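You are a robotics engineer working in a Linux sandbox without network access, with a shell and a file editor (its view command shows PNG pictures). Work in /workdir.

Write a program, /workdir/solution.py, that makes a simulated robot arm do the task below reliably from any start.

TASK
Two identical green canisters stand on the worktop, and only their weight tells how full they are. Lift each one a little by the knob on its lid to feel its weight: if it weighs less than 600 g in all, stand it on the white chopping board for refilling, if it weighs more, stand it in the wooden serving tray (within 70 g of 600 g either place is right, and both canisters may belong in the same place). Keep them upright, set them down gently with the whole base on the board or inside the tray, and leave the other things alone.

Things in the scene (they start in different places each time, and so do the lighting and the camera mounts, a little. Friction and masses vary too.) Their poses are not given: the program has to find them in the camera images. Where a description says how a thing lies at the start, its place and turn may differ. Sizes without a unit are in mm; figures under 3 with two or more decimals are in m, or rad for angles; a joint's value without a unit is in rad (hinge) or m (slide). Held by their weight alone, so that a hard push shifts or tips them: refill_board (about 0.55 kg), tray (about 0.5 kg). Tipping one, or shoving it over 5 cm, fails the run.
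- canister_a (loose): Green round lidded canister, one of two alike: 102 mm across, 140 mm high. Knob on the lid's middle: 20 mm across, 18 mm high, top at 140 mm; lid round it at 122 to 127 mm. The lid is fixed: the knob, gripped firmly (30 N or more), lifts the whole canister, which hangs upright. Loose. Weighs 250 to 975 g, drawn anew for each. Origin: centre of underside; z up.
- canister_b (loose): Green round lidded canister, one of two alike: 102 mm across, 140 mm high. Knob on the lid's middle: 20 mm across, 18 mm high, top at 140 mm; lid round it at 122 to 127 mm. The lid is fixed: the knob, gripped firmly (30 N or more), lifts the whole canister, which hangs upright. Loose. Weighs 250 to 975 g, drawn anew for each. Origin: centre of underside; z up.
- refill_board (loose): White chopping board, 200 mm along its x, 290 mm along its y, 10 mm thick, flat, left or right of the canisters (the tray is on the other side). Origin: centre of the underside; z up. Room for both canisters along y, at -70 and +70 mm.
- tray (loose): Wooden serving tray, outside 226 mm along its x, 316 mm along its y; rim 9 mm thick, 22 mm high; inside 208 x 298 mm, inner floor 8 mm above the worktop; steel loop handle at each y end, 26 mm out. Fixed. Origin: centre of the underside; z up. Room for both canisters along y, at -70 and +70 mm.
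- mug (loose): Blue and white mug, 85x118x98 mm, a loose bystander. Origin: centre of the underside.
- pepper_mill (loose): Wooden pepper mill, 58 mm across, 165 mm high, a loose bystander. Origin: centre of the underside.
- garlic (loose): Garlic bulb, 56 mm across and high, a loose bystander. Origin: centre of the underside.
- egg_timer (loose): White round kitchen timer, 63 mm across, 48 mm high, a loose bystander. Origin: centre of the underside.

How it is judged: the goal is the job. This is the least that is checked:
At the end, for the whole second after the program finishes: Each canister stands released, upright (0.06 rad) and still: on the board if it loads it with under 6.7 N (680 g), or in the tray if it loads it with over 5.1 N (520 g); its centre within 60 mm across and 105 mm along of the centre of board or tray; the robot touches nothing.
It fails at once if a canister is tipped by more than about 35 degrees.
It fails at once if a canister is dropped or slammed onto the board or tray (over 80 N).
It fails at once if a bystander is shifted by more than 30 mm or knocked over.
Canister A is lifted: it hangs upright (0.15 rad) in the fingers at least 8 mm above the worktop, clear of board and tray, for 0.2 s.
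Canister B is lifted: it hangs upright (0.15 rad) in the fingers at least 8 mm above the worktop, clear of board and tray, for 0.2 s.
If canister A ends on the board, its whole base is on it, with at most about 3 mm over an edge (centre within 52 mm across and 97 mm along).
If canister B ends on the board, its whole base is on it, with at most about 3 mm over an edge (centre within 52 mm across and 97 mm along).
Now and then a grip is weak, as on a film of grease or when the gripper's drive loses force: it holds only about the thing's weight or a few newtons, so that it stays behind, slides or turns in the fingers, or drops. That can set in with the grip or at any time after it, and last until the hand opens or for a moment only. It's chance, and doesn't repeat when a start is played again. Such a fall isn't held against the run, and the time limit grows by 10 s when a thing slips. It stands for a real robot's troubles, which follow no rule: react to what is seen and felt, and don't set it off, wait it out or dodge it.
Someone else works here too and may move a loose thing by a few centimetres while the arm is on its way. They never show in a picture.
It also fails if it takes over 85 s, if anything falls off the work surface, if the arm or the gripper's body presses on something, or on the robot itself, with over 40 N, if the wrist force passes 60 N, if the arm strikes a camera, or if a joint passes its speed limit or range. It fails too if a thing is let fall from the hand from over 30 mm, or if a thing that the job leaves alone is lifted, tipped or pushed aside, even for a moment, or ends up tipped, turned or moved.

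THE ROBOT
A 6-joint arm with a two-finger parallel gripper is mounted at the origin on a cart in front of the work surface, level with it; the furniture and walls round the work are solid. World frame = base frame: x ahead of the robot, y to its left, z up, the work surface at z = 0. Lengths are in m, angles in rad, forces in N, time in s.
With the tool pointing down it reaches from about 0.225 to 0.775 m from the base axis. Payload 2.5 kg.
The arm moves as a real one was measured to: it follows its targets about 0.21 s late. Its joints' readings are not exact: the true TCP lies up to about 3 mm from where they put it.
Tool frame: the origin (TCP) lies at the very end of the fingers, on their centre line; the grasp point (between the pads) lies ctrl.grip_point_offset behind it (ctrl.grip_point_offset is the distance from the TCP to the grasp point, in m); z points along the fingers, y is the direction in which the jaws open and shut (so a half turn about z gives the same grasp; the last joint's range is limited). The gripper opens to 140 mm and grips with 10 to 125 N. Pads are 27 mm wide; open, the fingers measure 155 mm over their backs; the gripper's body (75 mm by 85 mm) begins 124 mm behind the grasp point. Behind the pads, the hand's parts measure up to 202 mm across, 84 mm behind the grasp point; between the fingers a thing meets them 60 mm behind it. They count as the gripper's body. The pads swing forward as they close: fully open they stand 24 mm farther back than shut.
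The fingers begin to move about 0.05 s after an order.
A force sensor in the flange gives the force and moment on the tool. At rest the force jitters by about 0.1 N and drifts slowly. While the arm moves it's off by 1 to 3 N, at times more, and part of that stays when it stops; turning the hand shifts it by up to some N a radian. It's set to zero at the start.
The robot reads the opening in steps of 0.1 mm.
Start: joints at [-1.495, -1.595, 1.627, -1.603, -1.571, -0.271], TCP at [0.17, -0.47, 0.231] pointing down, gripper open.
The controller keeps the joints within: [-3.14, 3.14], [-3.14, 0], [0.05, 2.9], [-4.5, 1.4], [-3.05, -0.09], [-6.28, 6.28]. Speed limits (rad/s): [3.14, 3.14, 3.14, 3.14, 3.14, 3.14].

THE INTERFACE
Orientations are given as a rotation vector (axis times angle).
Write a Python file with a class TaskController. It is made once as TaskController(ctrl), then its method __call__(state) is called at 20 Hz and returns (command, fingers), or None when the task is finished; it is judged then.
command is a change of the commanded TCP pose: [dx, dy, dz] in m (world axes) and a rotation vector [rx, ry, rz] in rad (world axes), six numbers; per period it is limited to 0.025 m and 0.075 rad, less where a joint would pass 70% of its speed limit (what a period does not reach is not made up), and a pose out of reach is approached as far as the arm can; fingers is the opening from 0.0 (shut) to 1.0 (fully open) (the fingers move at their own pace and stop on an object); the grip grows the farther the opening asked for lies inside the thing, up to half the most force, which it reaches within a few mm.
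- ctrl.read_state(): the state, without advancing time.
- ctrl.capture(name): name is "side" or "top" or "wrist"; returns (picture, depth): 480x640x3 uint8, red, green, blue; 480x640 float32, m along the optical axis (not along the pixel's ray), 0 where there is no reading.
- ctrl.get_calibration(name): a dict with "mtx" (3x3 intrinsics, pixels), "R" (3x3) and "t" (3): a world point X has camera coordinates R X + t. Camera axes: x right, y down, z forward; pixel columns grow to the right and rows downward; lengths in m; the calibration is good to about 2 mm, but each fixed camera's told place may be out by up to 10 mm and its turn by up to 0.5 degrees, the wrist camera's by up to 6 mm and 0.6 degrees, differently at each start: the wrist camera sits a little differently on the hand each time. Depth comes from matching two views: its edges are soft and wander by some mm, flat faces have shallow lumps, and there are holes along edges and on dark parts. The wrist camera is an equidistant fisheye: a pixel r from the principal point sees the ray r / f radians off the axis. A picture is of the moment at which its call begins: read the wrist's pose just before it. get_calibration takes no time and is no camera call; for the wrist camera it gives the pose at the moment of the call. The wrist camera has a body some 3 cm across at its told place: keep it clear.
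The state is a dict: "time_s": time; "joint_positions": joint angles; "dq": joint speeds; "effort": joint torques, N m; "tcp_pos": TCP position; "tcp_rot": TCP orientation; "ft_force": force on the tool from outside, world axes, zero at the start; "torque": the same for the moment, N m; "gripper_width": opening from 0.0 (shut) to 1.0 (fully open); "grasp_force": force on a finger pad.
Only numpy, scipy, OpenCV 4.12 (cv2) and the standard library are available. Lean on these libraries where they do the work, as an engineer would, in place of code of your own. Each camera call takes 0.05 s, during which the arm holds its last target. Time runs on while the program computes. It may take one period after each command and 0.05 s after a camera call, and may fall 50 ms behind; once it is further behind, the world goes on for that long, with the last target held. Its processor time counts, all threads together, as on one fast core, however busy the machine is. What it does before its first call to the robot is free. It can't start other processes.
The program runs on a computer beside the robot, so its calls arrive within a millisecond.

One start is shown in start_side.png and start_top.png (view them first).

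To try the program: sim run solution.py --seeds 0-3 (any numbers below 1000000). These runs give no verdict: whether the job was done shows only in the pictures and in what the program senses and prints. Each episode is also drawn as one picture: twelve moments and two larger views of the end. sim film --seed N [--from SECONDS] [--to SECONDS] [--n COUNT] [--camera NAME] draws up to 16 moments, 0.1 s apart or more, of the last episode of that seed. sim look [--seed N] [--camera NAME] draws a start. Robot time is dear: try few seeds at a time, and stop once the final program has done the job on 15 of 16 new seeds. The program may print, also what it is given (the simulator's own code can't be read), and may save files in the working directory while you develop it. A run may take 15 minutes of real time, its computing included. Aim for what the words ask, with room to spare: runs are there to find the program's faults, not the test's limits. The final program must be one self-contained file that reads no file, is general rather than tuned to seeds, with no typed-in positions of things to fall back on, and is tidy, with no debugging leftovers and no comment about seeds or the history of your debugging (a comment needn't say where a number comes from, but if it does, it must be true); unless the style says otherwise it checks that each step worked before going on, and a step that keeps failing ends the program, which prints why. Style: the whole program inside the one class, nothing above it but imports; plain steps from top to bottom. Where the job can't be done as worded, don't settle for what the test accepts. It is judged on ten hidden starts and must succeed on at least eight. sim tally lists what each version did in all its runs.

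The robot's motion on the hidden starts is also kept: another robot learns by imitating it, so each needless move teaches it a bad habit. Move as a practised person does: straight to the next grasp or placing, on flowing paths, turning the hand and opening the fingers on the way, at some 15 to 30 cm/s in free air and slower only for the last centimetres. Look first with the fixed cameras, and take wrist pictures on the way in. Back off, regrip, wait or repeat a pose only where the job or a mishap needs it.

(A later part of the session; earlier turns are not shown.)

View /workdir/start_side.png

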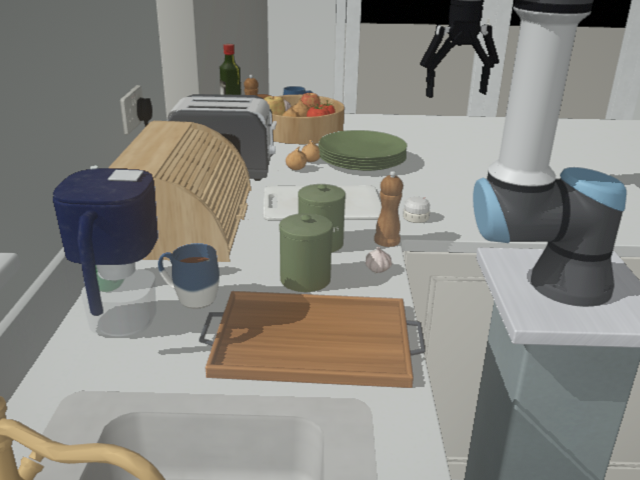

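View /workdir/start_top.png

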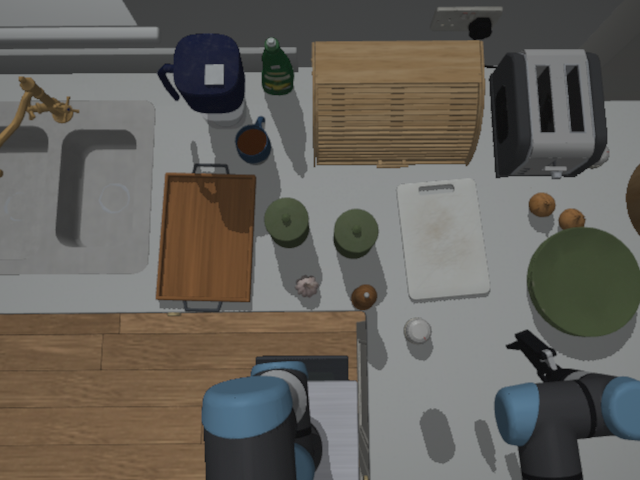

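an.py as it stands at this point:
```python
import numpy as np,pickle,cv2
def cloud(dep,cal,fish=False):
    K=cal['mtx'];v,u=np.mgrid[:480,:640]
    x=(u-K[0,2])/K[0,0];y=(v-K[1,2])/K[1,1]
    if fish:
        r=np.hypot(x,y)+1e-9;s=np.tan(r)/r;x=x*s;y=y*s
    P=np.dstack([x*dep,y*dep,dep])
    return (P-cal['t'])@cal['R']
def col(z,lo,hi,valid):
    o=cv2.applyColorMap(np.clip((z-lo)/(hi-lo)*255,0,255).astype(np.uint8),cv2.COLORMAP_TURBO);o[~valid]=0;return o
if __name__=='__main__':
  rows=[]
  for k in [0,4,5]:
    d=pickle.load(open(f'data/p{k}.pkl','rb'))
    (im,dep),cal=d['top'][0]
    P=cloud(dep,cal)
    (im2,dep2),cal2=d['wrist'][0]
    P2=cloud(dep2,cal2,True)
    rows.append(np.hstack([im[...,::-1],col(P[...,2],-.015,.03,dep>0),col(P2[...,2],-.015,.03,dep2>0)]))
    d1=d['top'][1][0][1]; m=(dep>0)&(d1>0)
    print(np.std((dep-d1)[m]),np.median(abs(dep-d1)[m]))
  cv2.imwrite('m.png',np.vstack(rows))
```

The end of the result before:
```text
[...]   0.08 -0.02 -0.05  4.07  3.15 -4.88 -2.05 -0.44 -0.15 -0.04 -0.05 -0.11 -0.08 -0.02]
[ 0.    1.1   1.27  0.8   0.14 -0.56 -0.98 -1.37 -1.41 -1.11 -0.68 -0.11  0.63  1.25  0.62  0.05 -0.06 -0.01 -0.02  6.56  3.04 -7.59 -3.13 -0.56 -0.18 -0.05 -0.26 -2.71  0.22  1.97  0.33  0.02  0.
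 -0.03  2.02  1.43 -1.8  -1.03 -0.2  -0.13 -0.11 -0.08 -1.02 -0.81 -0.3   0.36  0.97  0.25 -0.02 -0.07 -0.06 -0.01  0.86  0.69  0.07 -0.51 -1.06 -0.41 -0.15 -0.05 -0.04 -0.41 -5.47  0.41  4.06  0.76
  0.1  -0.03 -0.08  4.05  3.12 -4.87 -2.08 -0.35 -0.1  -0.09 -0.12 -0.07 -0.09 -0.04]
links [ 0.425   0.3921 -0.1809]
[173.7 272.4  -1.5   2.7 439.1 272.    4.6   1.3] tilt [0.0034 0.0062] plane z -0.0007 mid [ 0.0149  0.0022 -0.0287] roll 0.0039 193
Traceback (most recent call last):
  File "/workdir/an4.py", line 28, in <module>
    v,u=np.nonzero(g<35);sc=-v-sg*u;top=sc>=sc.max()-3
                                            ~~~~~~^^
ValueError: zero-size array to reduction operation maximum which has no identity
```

```bash
cd /workdir; python3 -c "
import pickle,cv2,numpy as np
r=[]
for k in range(8):
    d=pickle.load(open(f'data/p{k}.pkl','rb'));(im,dep),cal=d['wrist'][0];r.append(im[200:400,80:560,::-1]);print(im[320,150],im[320,460],np.median(dep[310:330,140:160]))
cv2.imwrite('m.png',np.vstack([np.hstack(r[i:i+2]) for i in range(0,8,2)]))"
```

View /workdir/m.png

```text
[14 15 11] [13  0  4] 0.16612037
[0 0 0] [45 43 37] 0.17522803
[12 14 19] [0 0 0] 0.15876773
[11 11  9] [0 0 0] 0.16716708
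[14 10 10] [24 28 28] 0.16737103
[0 0 0] [0 0 0] 0.16504467
[10 15 15] [4 0 0] 0.16223657
[0 0 0] [0 2 0] 0.17205513
```

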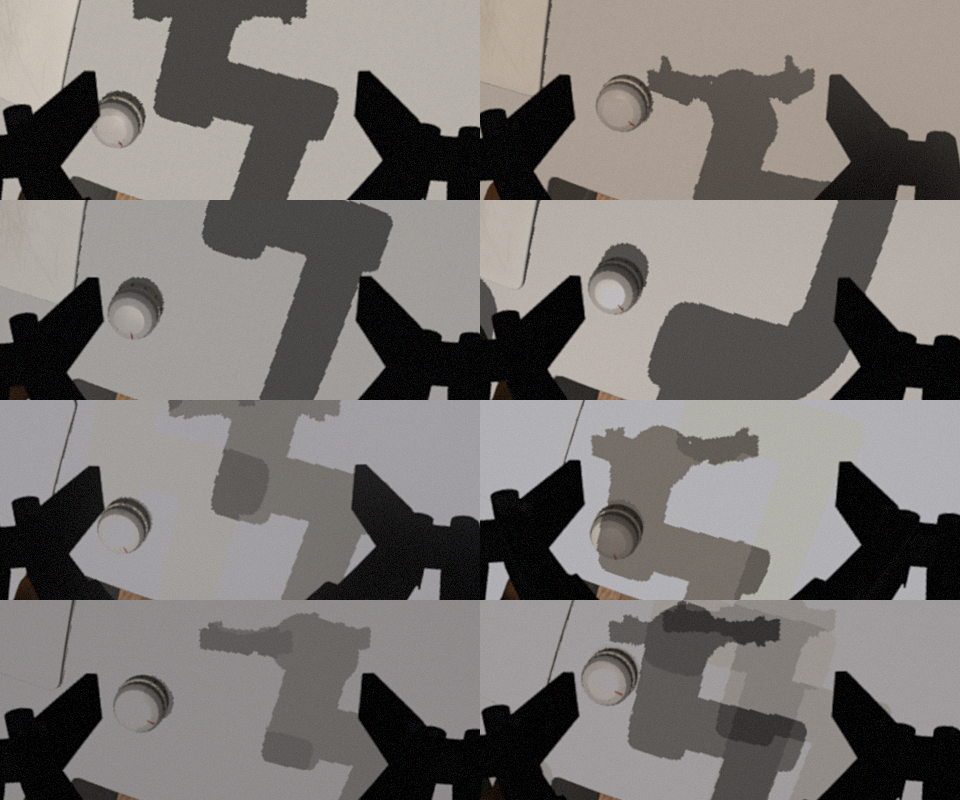

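```bash
cd /workdir; cat > an4.py <<'E'
from an import *
import glob
from scipy.spatial.transform import Rotation as Rot
from scipy.optimize import least_squares
np.set_printoptions(precision=4,suppress=True,linewidth=200)
D=[]
for f in sorted(glob.glob('data/p?.pkl')):
    d=pickle.load(open(f,'rb'));(im,dep),cal=d['wrist'][0];D.append((im,dep,cal,d['st']))
for k in [67000,69990,63041]:
    log,pics=pickle.load(open(f'data/q{k}.pkl','rb'));n,st,cal,im,dep=pics[1];D.append((im,dep,cal,st))
S=[];V=[]
for im,dep,cal,st in D:
    P=cloud(dep,cal,True);C=-cal['R'].T@cal['t'];Q=P[::6,::6][(dep[::6,::6]>0)&(abs(P[::6,::6,2])<.025)]
    M=np.c_[Q[:,:2]-C[:2],np.ones(len(Q))]
    co=least_squares(lambda c:M@c-Q[:,2],[0,0,np.median(Q[:,2])],loss='cauchy',f_scale=.001).x
    T=Rot.from_rotvec([-co[1],co[0],0]).as_matrix()
    R=Rot.from_rotvec(st['tcp_rot']).as_matrix();K=cal['mtx']
    rays=[];px=[];vv=[]
    grey=cv2.GaussianBlur(im.mean(2).astype(np.float32),(0,0),.7)
    for sg in (-1,1):
        X=cal['R']@(st['tcp_pos']+R@[.0135,sg*.07,-.024])+cal['t'];r=np.hypot(*X[:2]);uv=K[:2,2]+K[0,0]*np.arctan2(r,X[2])*X[:2]/r
        u0,v0=np.round(uv).astype(int)-30
        g=grey[v0:v0+60,u0:u0+60];dd=dep[v0:v0+60,u0:u0+60]
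        near=cv2.morphologyEx(((dd>0)&(dd<.26)).astype(np.uint8),cv2.MORPH_OPEN,np.ones((3,3)))
        zone=cv2.dilate(near,np.ones((17,17)))>0
        thr=(np.median(g[near>0])+np.percentile(g[zone&(dd>.3)],20))/2
        m=cv2.morphologyEx(((g<thr)&zone).astype(np.uint8),cv2.MORPH_OPEN,np.ones((3,3)))
        v,u=np.nonzero(m);i=np.argmin(v+sg*u);c0=np.float32([[u[i],v[i]]])
        c=cv2.cornerSubPix(np.ascontiguousarray(g),c0.copy(),(4,4),(-1,-1),(3,20,.01))[0]
        o=cv2.resize(np.dstack([g,g,np.maximum(g,near*90)]).astype(np.uint8),None,fx=5,fy=5,interpolation=0);cv2.circle(o,tuple(((c+.5)*5).astype(int)),2,(0,255,0),-1);vv.append(o)
        px.append(c-c0[0]);c=c+[u0,v0]
        a=(c-K[:2,2])/K[0,0];t=np.linalg.norm(a);rays.append(np.r_[np.sin(t)*a/t,np.cos(t)]@cal['R']@T.T@R)
    V.append(np.hstack(vv))
    rays=np.array(rays);e=rays/rays[:,2:];L=.14/np.linalg.norm(e[0]-e[1]);mid=(C-st['tcp_pos'])@R+L*e.mean(0)
    print(np.concatenate(px).round(1),'tilt',co[:2],'plane z',co[2].round(4),'mid',mid,'roll',np.arctan2(*(e[1]-e[0])[:2]).round(4));S.append(np.r_[mid,co[2],mid[2]+co[2]])
print(np.mean(S[:8],0),np.std(S[:8],0))
V.append(V[0]*0);cv2.imwrite('m.png',np.vstack([np.hstack(V[i:i+3]) for i in range(0,12,3)]))
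E
python3 an4.py
```

View /workdir/m.png

```text
[ 1.6  0.1 -0.9 -0.1] tilt [0.0034 0.0062] plane z -0.0007 mid [ 0.015   0.0021 -0.027 ] roll 0.0033
[ 1.3 -0.2 -0.5 -0.5] tilt [0.0013 0.0051] plane z -0.0015 mid [ 0.0123 -0.0025 -0.0252] roll 0.0053
[ 2.   0.3  0.6 -1.6] tilt [0.0072 0.0066] plane z -0.0006 mid [ 0.0118  0.0045 -0.027 ] roll 0.0084
[ 0.8 -0.4 -0.9 -0.4] tilt [-0.004   0.0001] plane z -0.0033 mid [ 0.0101  0.0015 -0.0239] roll -0.0026
[ 1.6 -0.1 -0.9 -0.7] tilt [0.0006 0.0057] plane z -0.007 mid [ 0.0164  0.0016 -0.0203] roll 0.0091
[ 1.6 -0.1 -0.8 -0.6] tilt [-0.0004  0.0015] plane z -0.0051 mid [ 0.0188  0.0026 -0.0225] roll -0.0027
[ 0.2 -0.6 -1.8 -0. ] tilt [0.0021 0.0059] plane z 0.001 mid [ 0.0145  0.0035 -0.0292] roll 0.0043
[ 0.  -1.1 -2.   0.2] tilt [-0.0039  0.0069] plane z -0.003 mid [ 0.015  -0.0008 -0.0258] roll 0.0075
[ 1.  -0.7  0.6 -1.6] tilt [0.0072 0.0065] plane z -0.0005 mid [ 0.0118  0.0045 -0.0269] roll 0.0086
[ 1.3 -0.3 -0.5 -0.5] tilt [0.0014 0.0051] plane z -0.0015 mid [ 0.0123 -0.0025 -0.0253] roll 0.0051
[ 0.8 -0.3 -0.9 -0.5] tilt [-0.004   0.0004] plane z -0.0033 mid [ 0.0102  0.0015 -0.0238] roll -0.0021
[ 0.0142  0.0016 -0.0251 -0.0025 -0.0276] [0.0026 0.0021 0.0026 0.0025 0.0006]
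```

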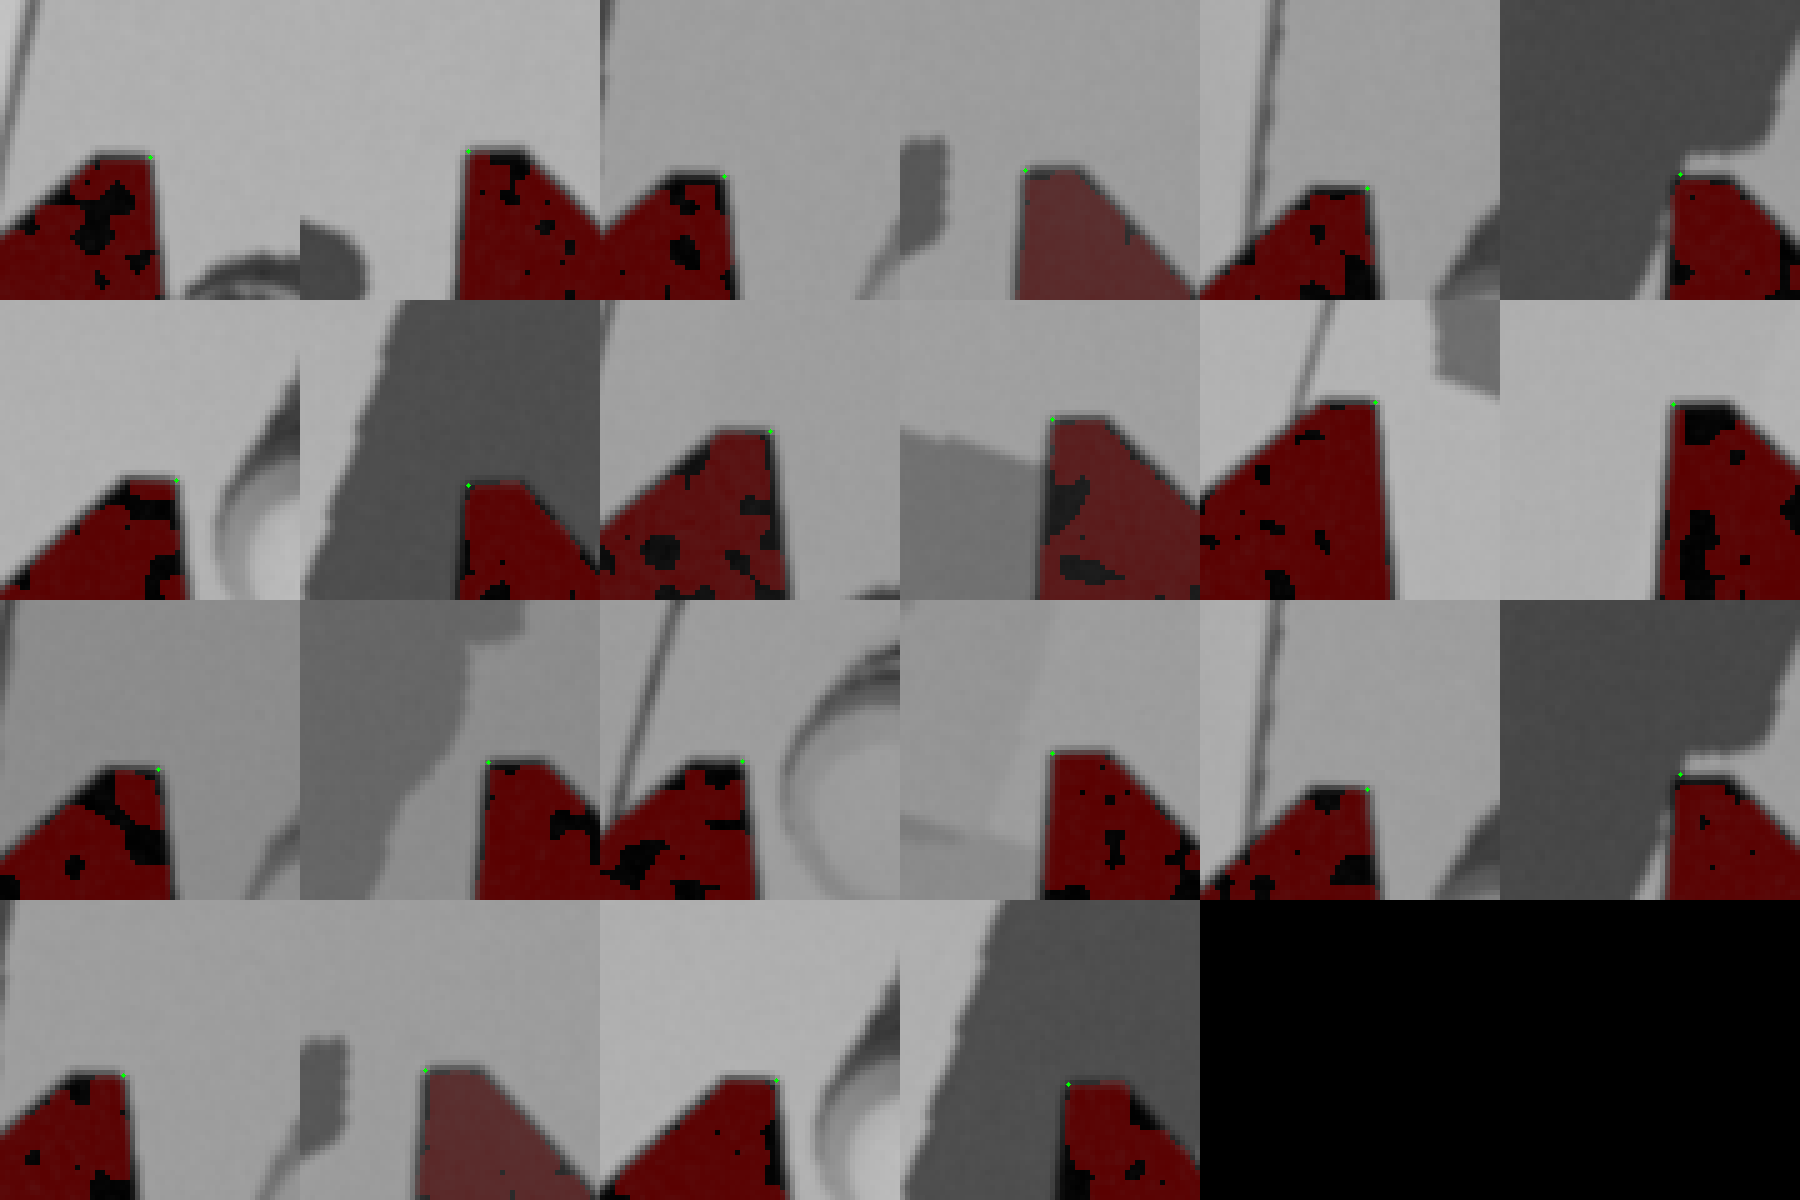

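```bash
cd /workdir; cat > solution.py <<'E'
from collections import deque
from types import SimpleNamespace

import cv2
import numpy as np
from scipy.optimize import least_squares
from scipy.spatial import ConvexHull
from scipy.spatial.distance import cdist
from scipy.spatial.transform import Rotation
from scipy.special import expit


class TaskController:
    """Weighs two canisters by their knobs: light ones go on the board, heavy ones in the tray.

    Units are m, rad, N and s. A pose is six numbers: the TCP position, and the rotation
    vector by which the hand is turned from DOWN.
    """

    # The things
    LIMIT_GRAMS = 600
    RADIUS = 0.051
    HEIGHT = 0.140
    LID_HEIGHT = 0.126
    LID_RADII = (0.0, 0.006, 0.009, 0.013, 0.022, 0.046, 0.051)
    LID_PROFILE = (0.0125, 0.0103, 0.006, 0.0, -0.0003, -0.0045, -0.007)  # over LID_HEIGHT
    SPOT = 0.065              # the two standing spots, either way from a place's middle

    # The robot
    PERIOD = 0.05
    FOREARM = 0.392           # elbow to wrist
    DOWN = Rotation.from_rotvec([np.pi, 0, 0])    # jaws along y, camera on the far side
    UP = np.array([0.0, 0.0, 1.0])
    TIP_MIDDLE = np.array([0.0135, 0.0, -0.024])  # between the open pads' front corners
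    TIP_SPAN = 0.1426         # distance between those corners
    OPEN = 0.36
    SHUT = 0.0

    # The motion
    SPEED = 0.27
    CREEP = 0.012
    ACCELERATION = 0.6
    BRAKING = 0.35
    TIP_GAP = 0.003           # fingertips over the lid when gripping
    LIFT = 0.028
    ARCH = 0.036              # least height of a route over its goal
    CLEARANCE = 0.022         # kept from other things, sideways and in height
    TRIES = 4
    PATIENCE = 10.0           # longest that one movement may take

    def __init__(self, ctrl):
        self.ctrl = ctrl
        self.state = None
        self.steps = self.run()

    def __call__(self, state):
        self.state = state
        try:
            return next(self.steps, None)
        except RuntimeError as reason:
            print(f"Stopped: {reason}")
            return None

    # ---------------------------------------------------------------- the job

    def run(self):
        self.take_over_arm()
        self.survey()
        self.calibrate_wrist_camera()
        first, second = sorted(self.canisters, key=lambda c: np.linalg.norm(c.lid - self.aim[:3]))
        yield from self.put_away(first, second)
        yield from self.put_away(second, first)
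        yield from self.withdraw()
        print("Done: both canisters stand in their places.")

    def put_away(self, canister, other):
        """Takes one canister to its place, picking it up again if it slips on the way."""
        for _ in range(self.TRIES):
            yield from self.reach(canister, other)
            trouble = yield from self.grip()
            if not trouble:
                trouble = yield from self.lift_and_weigh(canister, other)
            if not trouble:
                self.choose_spot(canister, other)
                trouble = yield from self.carry(canister, other)
            if not trouble:
                trouble = yield from self.set_down(canister)
            yield from self.release()
            self.look(canister, other)
            if self.is_in_place(canister):
                return
            trouble = trouble or "the canister does not stand on its spot"
            print(f"Mishap: {trouble}.")
        raise RuntimeError(f"no success in {self.TRIES} tries, in the last one {trouble}")

    def reach(self, canister, other):
        """Brings the open fingers round the knob, following it with the wrist camera."""
        def grip_pose():
            tilt = np.cross(self.UP, canister.axis)
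            pose = np.r_[canister.lid + self.TIP_GAP * canister.axis, tilt]
            if np.linalg.norm(tilt) < 0.05:
                pose[3:] = 0
            if canister.missed > 2:
                pose[2] += 2 * self.ARCH
            return pose

        self.fingers = self.OPEN
        for _ in range(self.TRIES):
            for command in self.travel(grip_pose, other):
                yield command
                self.glance(canister, other)
                if self.push_from_below() > 15:
                    raise RuntimeError("the hand ran into something on its way to the knob")
            self.look(canister, other)
            if canister.axis[2] < np.cos(0.6):
                raise RuntimeError("the canister has tipped over")
            if not canister.missed and self.distance_to(grip_pose()) < 0.003:
                return
        raise RuntimeError("the knob was not found between the fingers")

    def grip(self):
        self.fingers = self.SHUT
        for _ in range(20):
            yield self.step()
            if self.state["grasp_force"] > 40 and self.is_holding():
                return None
        return "the grip was not firm"

    def lift_and_weigh(self, canister, other):
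        """Lifts the canister a little, upright, and decides by its weight where it belongs."""
        base = canister.lid - self.LID_HEIGHT * canister.axis
        hanging = np.r_[base + (self.LID_HEIGHT + self.TIP_GAP + self.LIFT) * self.UP, 0, 0, 0]
        if not self.aim[3:].round(2).any():
            hanging[:2] = self.aim[:2]
        for command in self.travel(lambda: hanging):
            yield command
            if not self.is_holding():
                return "the knob slipped out of the fingers"

        self.look(canister, other)
        loads = deque(maxlen=4)
        for _ in range(30):
            yield self.step()
            if not self.is_holding():
                return "the knob slipped out of the fingers"
            loads.append(self.load())
            if len(loads) == loads.maxlen and np.ptp(loads) < 0.25:
                break
        self.look(canister, other)
        if canister.missed or self.hang(canister)[2] > self.LID_HEIGHT + self.TIP_GAP + 0.004:
            canister.surface = base[2]
            yield from self.lower(canister, base)
            return "the knob slid down in the fingers"

        canister.weight = np.mean(loads)
        grams = canister.weight / 9.81 * 1000
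        canister.place = self.board if grams < self.LIMIT_GRAMS else self.tray
        print(f"The canister weighs {grams:.0f} g: it goes to the {canister.place.name}.")
        return None

    def choose_spot(self, canister, other):
        """Picks the free spot with the shortest way to it, leaving room for the other canister."""
        place = canister.place
        if other.place is place:
            spots = [-other.spot]
        elif other.place is None:
            spots = [-self.SPOT, self.SPOT]
        else:
            spots = [-self.SPOT, 0.0, self.SPOT]
        hang = self.hang(canister)
        obstacles = self.obstacles(other, hang[2])
        routes = [self.plan(self.spot_position(place, spot) + hang, obstacles) for spot in spots]
        canister.spot = spots[np.argmin([route.cost for route in routes])]

    def carry(self, canister, other):
        """Carries the canister to just over its spot, following the place with the wrist camera."""
        def over_spot():
            spot = self.spot_position(canister.place, canister.spot)
            return np.r_[spot + self.hang(canister) + 0.002 * self.UP, 0, 0, 0]

        for command in self.travel(over_spot, other, self.hang(canister)[2], settle=False):
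            yield command
            if not self.is_holding():
                return "the canister fell out of the fingers"
            self.glance(canister, other)
        return None

    def set_down(self, canister):
        """Creeps down until the surface takes the canister's weight."""
        lowest = self.aim[2] - 0.015
        while self.aim[2] > lowest:
            self.aim[2] -= self.CREEP * self.PERIOD
            yield self.step()
            if not self.is_holding():
                return "the canister fell out of the fingers"
            if self.load() < 0.4 * canister.weight:
                self.stop_here()
                return None
        raise RuntimeError("the canister met no surface at its spot")

    def release(self):
        self.fingers = self.OPEN
        for _ in range(30):
            yield self.step()
            if self.state["gripper_width"] > self.OPEN - 0.08:
                return
        raise RuntimeError("the fingers do not open")

    def withdraw(self):
        clear = self.aim + [0, 0, 0.05, 0, 0, 0]
        yield from self.travel(lambda: clear)

    def is_in_place(self, canister):
        if canister.place is None or canister.missed:
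            return False
        base = canister.lid - self.LID_HEIGHT * canister.axis
        off = base - self.spot_position(canister.place, canister.spot)
        return np.hypot(*off[:2]) < 0.015 and abs(off[2]) < 0.005 and canister.axis[2] > np.cos(0.06)

    def spot_position(self, place, spot):
        x, y, heading = place.pose
        return np.array([x + spot * np.cos(heading), y + spot * np.sin(heading),
                         self.worktop + place.floor])

    # ---------------------------------------------------------------- feeling

    def forearm_load(self):
        """Weight borne by the forearm's end, from the torques at its two joints.

        Unlike the flange sensor, whose zero shifts with every move, it holds from pose to pose.
        """
        angle, torque = self.state["joint_positions"], self.state["effort"]
        return (torque[3] - torque[2]) / (self.FOREARM * np.cos(angle[1] + angle[2]))

    def load(self):
        return self.forearm_load() - self.empty_load

    def push_from_below(self):
        return self.state["ft_force"][2]

    def is_holding(self):
        return self.fingers == self.SHUT and 0.07 < self.state["gripper_width"] < 0.2

    def hang(self, canister):
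        """Where the TCP is from the held canister's base, its lowest edge counting for height."""
        sag = self.RADIUS * max(np.hypot(*canister.axis[:2]) - 0.02, 0)
        return canister.to_hand + (self.LID_HEIGHT + sag) * self.UP

    def distance_to(self, pose):
        return np.linalg.norm(pose[:3] - self.state["tcp_pos"])

    # ---------------------------------------------------------------- moving

    def take_over_arm(self):
        turn = Rotation.from_rotvec(self.state["tcp_rot"]) * self.DOWN.inv()
        self.aim = np.r_[self.state["tcp_pos"], turn.as_rotvec()]
        self.commanded = self.aim.copy()
        self.recent_aims = deque([self.aim.copy()] * 5, maxlen=5)
        self.fingers = self.OPEN
        self.empty_load = self.forearm_load()

    def step(self):
        """One period's command. It follows the mean of the recent aims, which rounds corners."""
        self.recent_aims.append(self.aim.copy())
        change = np.mean(self.recent_aims, axis=0) - self.commanded
        change /= max(1, np.linalg.norm(change[:3]) / 0.0245, np.linalg.norm(change[3:]) / 0.07)
        before = Rotation.from_rotvec(self.commanded[3:])
        self.commanded = self.commanded + change
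        turn = Rotation.from_rotvec(self.commanded[3:]) * before.inv()
        return np.r_[change[:3], turn.as_rotvec()], self.fingers

    def stop_here(self):
        """Takes back the part of the descent that the lagging arm has not made yet."""
        self.aim[2] = self.state["tcp_pos"][2]
        self.recent_aims.extend([self.aim.copy()] * self.recent_aims.maxlen)

    def travel(self, goal_pose, other=None, hang=0.0, settle=True):
        """Moves to a goal that may shift on the way.

        Given the other canister, it takes an arched route clear of it and of all else, for a
        load that reaches `hang` below the TCP; otherwise it goes straight.
        """
        began = self.state["time_s"]
        clock = began - self.PERIOD
        speed, planned_for = 0.0, np.inf
        while self.state["time_s"] < began + self.PATIENCE:
            goal = goal_pose()
            scene = np.r_[goal[:3], other.lid if other else []]
            if np.max(np.abs(scene - planned_for)) > 0.008:
                route = self.plan(goal[:3], self.obstacles(other, hang) if other else None)
                planned_for, done, first_turn = scene, 0.0, self.aim[3:].copy()

            # A period lost to a picture is made up, so that the pace stays even.
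            now = self.ctrl.read_state()["time_s"]
            for _ in range(2 if now - clock > 1.5 * self.PERIOD else 1):
                self.recent_aims.append(self.aim.copy()) if _ else None
                braked = np.sqrt(2 * self.BRAKING * max(route.length - done - 0.003, 0))
                speed = min(speed + self.ACCELERATION * self.PERIOD, self.SPEED, braked + self.CREEP)
                done = min(done + speed * self.PERIOD, route.length)
                share = done / route.length
                point = [np.interp(done, route.distances, column) for column in route.points.T]
                self.aim = np.r_[point + share * (goal[:3] - route.points[-1]),
                                 first_turn + min(1.2 * share, 1) * (goal[3:] - first_turn)]
            clock = now

            yield self.step()
            if done == route.length and (not settle or self.distance_to(goal) < 0.0012):
                return
        raise RuntimeError("the arm does not get to its goal")

    def obstacles(self, other, hang):
        """Rows of x, y and the least TCP height at which that point may be passed over."""
        angles = np.linspace(0, 2 * np.pi, 40)
        outline = np.c_[np.cos(angles), np.sin(angles), 0 * angles]
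        top = other.lid + (self.HEIGHT - self.LID_HEIGHT) * self.UP
        points = np.vstack([self.clutter, self.nearby_clutter, top + self.RADIUS * outline, top])
        return points + (hang + self.CLEARANCE) * self.UP

    def plan(self, goal, obstacles):
        """The best of a few gently bent routes, each a taut string over what lies beneath it."""
        start = self.aim[:3]
        if obstacles is None:
            return self.route_through(np.array([start, goal]))

        share = (1 - np.cos(np.linspace(0, np.pi, 41))) / 2
        way = goal[:2] - start[:2]
        span = np.linalg.norm(way)
        from_end = np.minimum(np.minimum(share, 1 - share) * span / 0.025, 1)
        arch = goal[2] + self.ARCH * np.sqrt(1 - (1 - from_end) ** 2)
        arch[0] = start[2]

        # Things that stand close to either end only count if the route comes closer still.
        to_ends = cdist(obstacles[:, :2], [start[:2], goal[:2]])
        relevant = (to_ends.sum(axis=1) < 1.3 * span + 0.16) & (obstacles[:, 2] > goal[2])
        obstacles = obstacles[relevant]
        berth = np.clip(to_ends[relevant].min(axis=1) - 0.003,
                        self.RADIUS + 0.003, self.RADIUS + self.CLEARANCE)

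        routes = []
        for bend in (0, 0.08, -0.08, 0.16, -0.16, 0.25, -0.25):
            track = (start[:2] + np.outer(share, way)
                     + np.outer(4 * bend * share * (1 - share), [-way[1], way[0]]))
            beneath = cdist(track, obstacles[:, :2]) < berth
            least = np.maximum(arch, (beneath * obstacles[:, 2]).max(axis=1, initial=0))
            corners = np.sort(ConvexHull(np.c_[np.r_[share, 0, 1], np.r_[least, -1, -1]]).vertices)[:-2]
            heights = np.interp(share, share[corners], least[corners])
            routes.append(self.route_through(np.vstack([start, np.c_[track, heights], goal])))
        return min(routes, key=lambda route: route.cost)

    @staticmethod
    def route_through(points):
        distances = np.r_[0, np.cumsum(np.linalg.norm(np.diff(points, axis=0), axis=1) + 1e-7)]
        return SimpleNamespace(points=points, distances=distances, length=distances[-1],
                               cost=distances[-1] + 0.5 * points[:, 2].max())

    # ---------------------------------------------------------------- seeing

    def survey(self):
        """Finds the canisters, the board, the tray and all else in a picture from above."""
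        lens = self.ctrl.get_calibration("top")
        picture, depth = self.ctrl.capture("top")
        v, u = np.indices(depth.shape)
        rays = np.dstack([u, v, np.ones_like(u)]) @ np.linalg.inv(lens["mtx"]).T
        known = (depth > 0).astype(np.float32)
        depth = known * cv2.blur(depth, (3, 3)) / np.maximum(cv2.blur(known, (3, 3)), 0.01)
        eye = -lens["t"] @ lens["R"]
        points = (rays * depth[..., None]) @ lens["R"]
        level, height = self.find_worktop(points[::8, ::8].reshape(-1, 3) + eye, eye)
        points = points @ level.T + eye - height * self.UP
        self.worktop = 0.0

        z = points[..., 2]
        in_reach = (depth > 0) & (np.hypot(points[..., 0], points[..., 1]) < 0.85) & (points[..., 0] > 0.2)
        red, green, blue = self.colours(picture, in_reach & (np.abs(z) < 0.003))[0]

        lids = in_reach & (green > red) & (green > 1.15 * blue) & (np.abs(z - self.LID_HEIGHT) < 0.018)
        self.canisters = []
        for blob in self.blobs(lids, 5):
            centre, radius = cv2.minEnclosingCircle(points[blob][:, :2].astype(np.float32))
            if abs(radius - self.RADIUS) < 0.012 and blob.sum() > 800:
                self.canisters.append(SimpleNamespace(
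                    lid=np.r_[centre, self.LID_HEIGHT], axis=self.UP, to_hand=None, missed=0,
                    weight=None, place=None, spot=None))
        if len(self.canisters) != 2:
            raise RuntimeError(f"{len(self.canisters)} canisters seen instead of two")

        wooden = red > 1.5 * blue
        low = in_reach & (z > -0.01) & (z < 0.03)
        smooth_z = cv2.medianBlur(z.astype(np.float32), 5)
        self.tray = self.find_place("tray", (0.316, 0.226), 0.008, points, low & wooden)
        self.board = self.find_place("board", (0.290, 0.200), 0.010, points,
                                     low & ~wooden & (smooth_z > 0.005))

        # The arm is in the picture too, but nothing of it hangs lower than the hand.
        hand = np.hypot(*(points[..., :2] - self.aim[:2]).transpose(2, 0, 1)) < 0.13
        solid = cv2.erode(known, np.ones((3, 3))) > 0
        self.clutter = self.clutter_among(points[in_reach & solid & ~hand])
        self.nearby_clutter = np.empty((0, 3))

    def find_place(self, name, size, floor, points, mask):
        """The patch of the mask that is a rectangle of the given length and width."""
        best, least_error = None, 0.06
        for blob in self.blobs(cv2.medianBlur(mask.astype(np.uint8), 7), 15):
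            centre, sides, degrees = cv2.minAreaRect(points[blob][:, :2].astype(np.float32))
            error = abs(max(sides) - size[0]) + abs(min(sides) - size[1])
            if error < least_error:
                heading = np.radians(degrees + (90 if sides[0] < sides[1] else 0))
                best, least_error = np.r_[centre, heading], error
        if best is None:
            raise RuntimeError(f"the {name} was not seen")
        return SimpleNamespace(name=name, size=np.array(size), floor=floor, pose=best)

    def calibrate_wrist_camera(self):
        """Finds how the camera really sits on the hand, from the worktop and the open fingertips."""
        hand = Rotation.from_rotvec(self.state["tcp_rot"]).as_matrix()
        tcp = self.state["tcp_pos"]
        lens = self.ctrl.get_calibration("wrist")
        picture, depth = self.ctrl.capture("wrist")
        v, u = np.indices(depth.shape)[:, ::2, ::2]
        self.wrist_rays = self.fisheye_rays(np.dstack([u, v]), lens)
        eye = -lens["t"] @ lens["R"]
        points = (self.wrist_rays * depth[::2, ::2, None])[::4, ::4] @ lens["R"] + eye
        level, height = self.find_worktop(points.reshape(-1, 3), eye)
        turn = level @ lens["R"].T

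        corners = [self.find_fingertip(picture, depth, lens, tcp + hand @ (self.TIP_MIDDLE + offset), side)
                   for side in (-1, 1) for offset in [[0, side * self.TIP_SPAN / 2, 0]]]
        rays = self.fisheye_rays(np.array(corners), lens) @ turn.T @ hand
        rays /= rays[:, 2:]
        across = rays[1] - rays[0]
        roll = Rotation.from_rotvec([0, 0, np.arctan2(across[0], across[1])]).as_matrix()
        self.mount_turn = roll @ hand.T @ turn
        self.mount_place = self.TIP_MIDDLE - roll @ rays.mean(axis=0) * self.TIP_SPAN / np.linalg.norm(across)
        by_worktop = (eye - height * self.UP - tcp) @ hand
        if np.linalg.norm(self.mount_place - by_worktop) > 0.015:
            raise RuntimeError("the fingertips are not where the wrist camera should see them")
        self.mount_place[2] = (self.mount_place[2] + by_worktop[2]) / 2
        self.looked_at = self.state["time_s"]

    @staticmethod
    def find_fingertip(picture, depth, lens, expected, side):
        """The pixel of a pad's inner front corner, searched for round its expected place."""
        x, y, z = lens["R"] @ expected + lens["t"]
        pixel = lens["mtx"][:2, 2] + lens["mtx"][0, 0] * np.arctan2(np.hypot(x, y), z) * np.r_[x, y] / np.hypot(x, y)
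        left, top = pixel.astype(int) - 30
        window = np.s_[top:top + 60, left:left + 60]
        grey = cv2.GaussianBlur(picture[window].mean(axis=2).astype(np.float32), (0, 0), 0.7)
        kernel = np.ones((3, 3))
        near = (depth[window] > 0) & (depth[window] < z + 0.05)
        near = cv2.morphologyEx(near.astype(np.uint8), cv2.MORPH_OPEN, kernel)
        if not near.any():
            raise RuntimeError("the wrist camera does not see the fingers")
        around = cv2.dilate(near, np.ones((17, 17))) > 0
        behind = around & (depth[window] > z + 0.09)
        dark = grey < (np.median(grey[near > 0]) + np.percentile(grey[behind], 20)) / 2
        v, u = np.nonzero(cv2.morphologyEx((dark & around).astype(np.uint8), cv2.MORPH_OPEN, kernel))
        tip = np.argmin(v + side * u)
        corner = cv2.cornerSubPix(grey, np.float32([[u[tip], v[tip]]]), (4, 4), (-1, -1), (3, 20, 0.01))
        return corner[0] + [left, top]

    def glance(self, canister, other):
        if self.state["time_s"] > self.looked_at + 0.22:
            self.look(canister, other)

    def look(self, canister, other):
        """Takes a wrist picture and brings what is known of the scene up to date."""
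        state = self.ctrl.read_state()
        picture, depth = self.ctrl.capture("wrist")
        self.looked_at = state["time_s"]
        tcp, hand = state["tcp_pos"], Rotation.from_rotvec(state["tcp_rot"]).as_matrix()
        depth = depth[::2, ::2]
        points = (self.wrist_rays * depth[..., None]) @ (hand @ self.mount_turn).T + tcp + hand @ self.mount_place
        z = points[..., 2]
        known = depth > 0

        bare = known & (np.abs(z - self.worktop) < 0.004)
        if bare.sum() > 1000:
            self.worktop = np.median(z[bare])
            self.white = np.median(picture[::2, ::2][bare][::10], axis=0)
        red, green, blue = cv2.blur(picture, (3, 3))[::2, ::2].transpose(2, 0, 1) / self.white[:, None, None]
        is_green = (green > red) & (green > 1.12 * blue) & (green > 0.1)
        is_green = cv2.erode(cv2.medianBlur(is_green.astype(np.uint8), 3), np.ones((3, 3))) > 0
        greens = points[known & is_green & (z > 0.09)]

        if self.is_holding():
            canister.lid = tcp - self.TIP_GAP * self.UP
        self.follow_canister(canister, other, greens)
        self.follow_canister(other, canister, greens)
        canister.to_hand = tcp - canister.lid

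        low = points[::2, ::2][known[::2, ::2]] - self.worktop * self.UP
        low = low[(low[:, 2] > -0.004) & (low[:, 2] < 0.027)]
        for place in (self.board, self.tray):
            self.follow_place(place, low)

        if canister.place is None:
            fingers = cv2.dilate((~known | (depth < 0.25)).astype(np.uint8), np.ones((3, 3))) > 0
            self.nearby_clutter = self.clutter_among(points[~fingers & ~is_green])

    def follow_canister(self, canister, other, greens):
        """Fits the canister's shape to the green points nearest to where it last was."""
        canister.missed += 1
        greens = greens[cdist(greens[:, :2], [other.lid[:2]])[:, 0] > self.RADIUS + 0.006]
        distances = cdist(greens[:, :2], [canister.lid[:2]])[:, 0]
        if len(greens) < 200 or distances.min() > 0.12:
            return
        centre = greens[np.argmin(distances), :2]
        for _ in range(5):
            patch = greens[cdist(greens[:, :2], [centre])[:, 0] < self.RADIUS + 0.008]
            centre = patch[:, :2].mean(axis=0)
        if len(patch) < 200:
            return

        # The knob is what stands out from the plane of the lid.
        patch = patch[::max(1, len(patch) // 900)]
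        flat = np.c_[patch[:, :2] - centre, np.ones(len(patch))]
        upper = patch[:, 2] > np.percentile(patch[:, 2], 30)
        for tolerance in (0.008, 0.005, 0.004):
            plane = np.linalg.lstsq(flat[upper], patch[upper, 2], rcond=None)[0]
            proud = patch[:, 2] - flat @ plane
            upper = np.abs(proud) < tolerance
        knob = patch[proud > 0.007]
        if len(knob) < 6:
            return

        def axis_of(fit):
            return np.r_[fit[3:], 1] / np.linalg.norm(np.r_[fit[3:], 1])

        def misfit(fit):
            offsets = patch - fit[:3]
            height = offsets @ axis_of(fit)
            radius = np.sqrt(np.maximum((offsets ** 2).sum(axis=1) - height ** 2, 0))
            return np.maximum(height - np.interp(radius, self.LID_RADII, self.LID_PROFILE),
                              radius - self.RADIUS)

        guess = np.r_[np.median(knob, axis=0) - 0.01 * self.UP, -plane[:2]]
        fit = least_squares(misfit, guess, loss="cauchy", f_scale=0.001, x_scale=[1, 1, 1, 20, 20],
                            max_nfev=12, ftol=1e-3)
        if np.mean(np.abs(fit.fun) < 0.002) > 0.75:
            canister.lid, canister.axis, canister.missed = fit.x[:3], axis_of(fit.x), 0

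    def follow_place(self, place, low):
        """Fits the place's rectangle to what is seen of its outline; the rest stays as it was."""
        def outside(pose, points):
            cos, sin = np.cos(pose[2]), np.sin(pose[2])
            local = (points[:, :2] - pose[:2]) @ [[cos, -sin], [sin, cos]]
            return (np.abs(local) - place.size / 2).max(axis=1)

        pose = place.pose
        for band, softness in ((0.06, 0.010), (0.015, 0.002)):
            points = low[np.abs(outside(pose, low)) < band]
            points = points[::max(1, len(points) // 700)]
            raised = points[:, 2] > 0.0045
            if min(raised.sum(), (~raised).sum()) < 60:
                return
            fit = least_squares(
                lambda p: np.r_[expit(-outside(p, points) / softness) - raised,
                                (p - place.pose) * [20, 20, 4]],
                pose, x_scale=[1, 1, 7], max_nfev=10, ftol=1e-3)
            pose = fit.x
        if np.mean((outside(pose, points) < 0) == raised) > 0.85:
            place.pose = pose

    def clutter_among(self, points):
        """The highest point of each 8 mm cell, leaving out low things, the canisters and the arm."""
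        points = points[(points[:, 2] > 0.032) & (points[:, 2] < 0.3)]
        lids = [canister.lid[:2] for canister in self.canisters]
        points = points[cdist(points[:, :2], lids).min(axis=1) > self.RADIUS + 0.014]
        points = points[np.argsort(-points[:, 2])]
        cells = np.round(points[:, :2] / 0.008) @ [1000, 1]
        return points[np.unique(cells, return_index=True)[1]]

    @staticmethod
    def find_worktop(points, eye):
        """The turn about the camera that levels the worktop, and the height it then has."""
        points = points[np.abs(points[:, 2]) < 0.025]
        if len(points) < 200:
            raise RuntimeError("the worktop was not seen")
        flat = np.c_[points[:, :2] - eye[:2], np.ones(len(points))]
        plane = least_squares(lambda p: flat @ p - points[:, 2], [0, 0, np.median(points[:, 2])],
                              loss="cauchy", f_scale=0.0015).x
        return Rotation.from_rotvec([-plane[1], plane[0], 0]).as_matrix(), plane[2]

    def colours(self, picture, bare):
        """The red, green and blue planes, as shares of the bare worktop's colour."""
        self.white = np.median(picture[bare][::10], axis=0)
        return [cv2.blur(picture, (3, 3)).transpose(2, 0, 1) / self.white[:, None, None]]

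    @staticmethod
    def blobs(mask, least_width):
        kernel = cv2.getStructuringElement(cv2.MORPH_ELLIPSE, (least_width, least_width))
        count, labels = cv2.connectedComponents(cv2.morphologyEx(mask.astype(np.uint8), cv2.MORPH_OPEN, kernel))
        return [labels == label for label in range(1, count)]

    @staticmethod
    def fisheye_rays(pixels, lens):
        """The wrist camera's rays through the pixels, scaled to unit depth."""
        offsets = (pixels - lens["mtx"][:2, 2]) / lens["mtx"][0, 0]
        angles = np.linalg.norm(offsets, axis=-1, keepdims=True) + 1e-9
        return np.concatenate([offsets * np.tan(angles) / angles, np.ones_like(angles)], axis=-1)
E
cat > off.py <<'E'
import pickle,glob,time,numpy as np,cv2
from solution import TaskController as T
np.set_printoptions(precision=4,suppress=True,linewidth=200)
class C:
    def read_state(s): return s.st
    def capture(s,n): return s.d[n][0]
    def get_calibration(s,n): return s.d[n][1]
def mk(st,top,wr):
    c=C();c.st=st;c.d={'top':top,'wrist':wr};t=T(c);t.state=st;t.take_over_arm();t0=time.time();t.survey();t1=time.time();t.calibrate_wrist_camera()
    print('t',round(t1-t0,2),round(time.time()-t1,2),[k.lid[:2] for k in t.canisters],t.board.pose,t.tray.pose,t.mount_place,len(t.clutter));return c,t
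def draw(t,im,cal):
    im=im[...,::-1].copy()
    def pr(X): x=(np.array(X)@cal['R'].T+cal['t'])@cal['mtx'].T;return (x[:,:2]/x[:,2:]).round().astype(np.int32)
    for p in (t.board,t.tray):
        b=cv2.boxPoints((tuple(p.pose[:2]),tuple(p.size),np.degrees(p.pose[2])));cv2.polylines(im,[pr(np.c_[b,[.01]*4])],True,(0,0,255))
    for u in pr(t.clutter): cv2.circle(im,tuple(u),0,(255,255,0))
    for u in pr([k.lid for k in t.canisters]): cv2.circle(im,tuple(u),2,(0,0,255))
    return im
if __name__=='__main__':
  V=[]
  for f in sorted(glob.glob('data/p?.pkl')):
    d=pickle.load(open(f,'rb'))
    for i in range(3): c,t=mk(d['st'],d['top'][i],d['wrist'][0])
    V.append(draw(t,d['top'][0][0][0],d['top'][0][1]))
  cv2.imwrite('m.png',np.vstack([np.hstack(V[i:i+2]) for i in range(0,8,2)]))
  for k in [67000,69990,63041]:
    log,pics=pickle.load(open(f'data/q{k}.pkl','rb'));g=lambda i:((pics[i][3],pics[i][4]),pics[i][2])
    c,t=mk(pics[0][1],g(0),g(1));a,b=sorted(t.canisters,key=lambda c:c.lid[1])
    for i in [1,2,3,6]:
        c.st=t.state=pics[i][1];c.d['wrist']=g(i);t0=time.process_time();t.look(a,b)
        print(round(time.process_time()-t0,3),a.lid,a.axis[:2],a.missed,b.lid,b.axis[:2],b.missed,t.board.pose,t.tray.pose,round(t.worktop,4),len(t.nearby_clutter))
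E
OMP_NUM_THREADS=1 python3 off.py
```

View /workdir/m.png

```text
Traceback (most recent call last):
  File "/workdir/off.py", line 23, in <module>
    for i in range(3): c,t=mk(d['st'],d['top'][i],d['wrist'][0])
                           ~~^^^^^^^^^^^^^^^^^^^^^^^^^^^^^^^^^^^
  File "/workdir/off.py", line 9, in mk
    c=C();c.st=st;c.d={'top':top,'wrist':wr};t=T(c);t.state=st;t.take_over_arm();t0=time.time();t.survey();t1=time.time();t.calibrate_wrist_camera()
                                                                                                ~~~~~~~~^^
  File "/workdir/solution.py", line 390, in survey
    self.tray = self.find_place("tray", (0.316, 0.226), 0.008, points, low & wooden)
                ~~~~~~~~~~~~~~~^^^^^^^^^^^^^^^^^^^^^^^^^^^^^^^^^^^^^^^^^^^^^^^^^^^^^
  File "/workdir/solution.py", line 410, in find_place
    raise RuntimeError(f"the {name} was not seen")
RuntimeError: the tray was not seen
```

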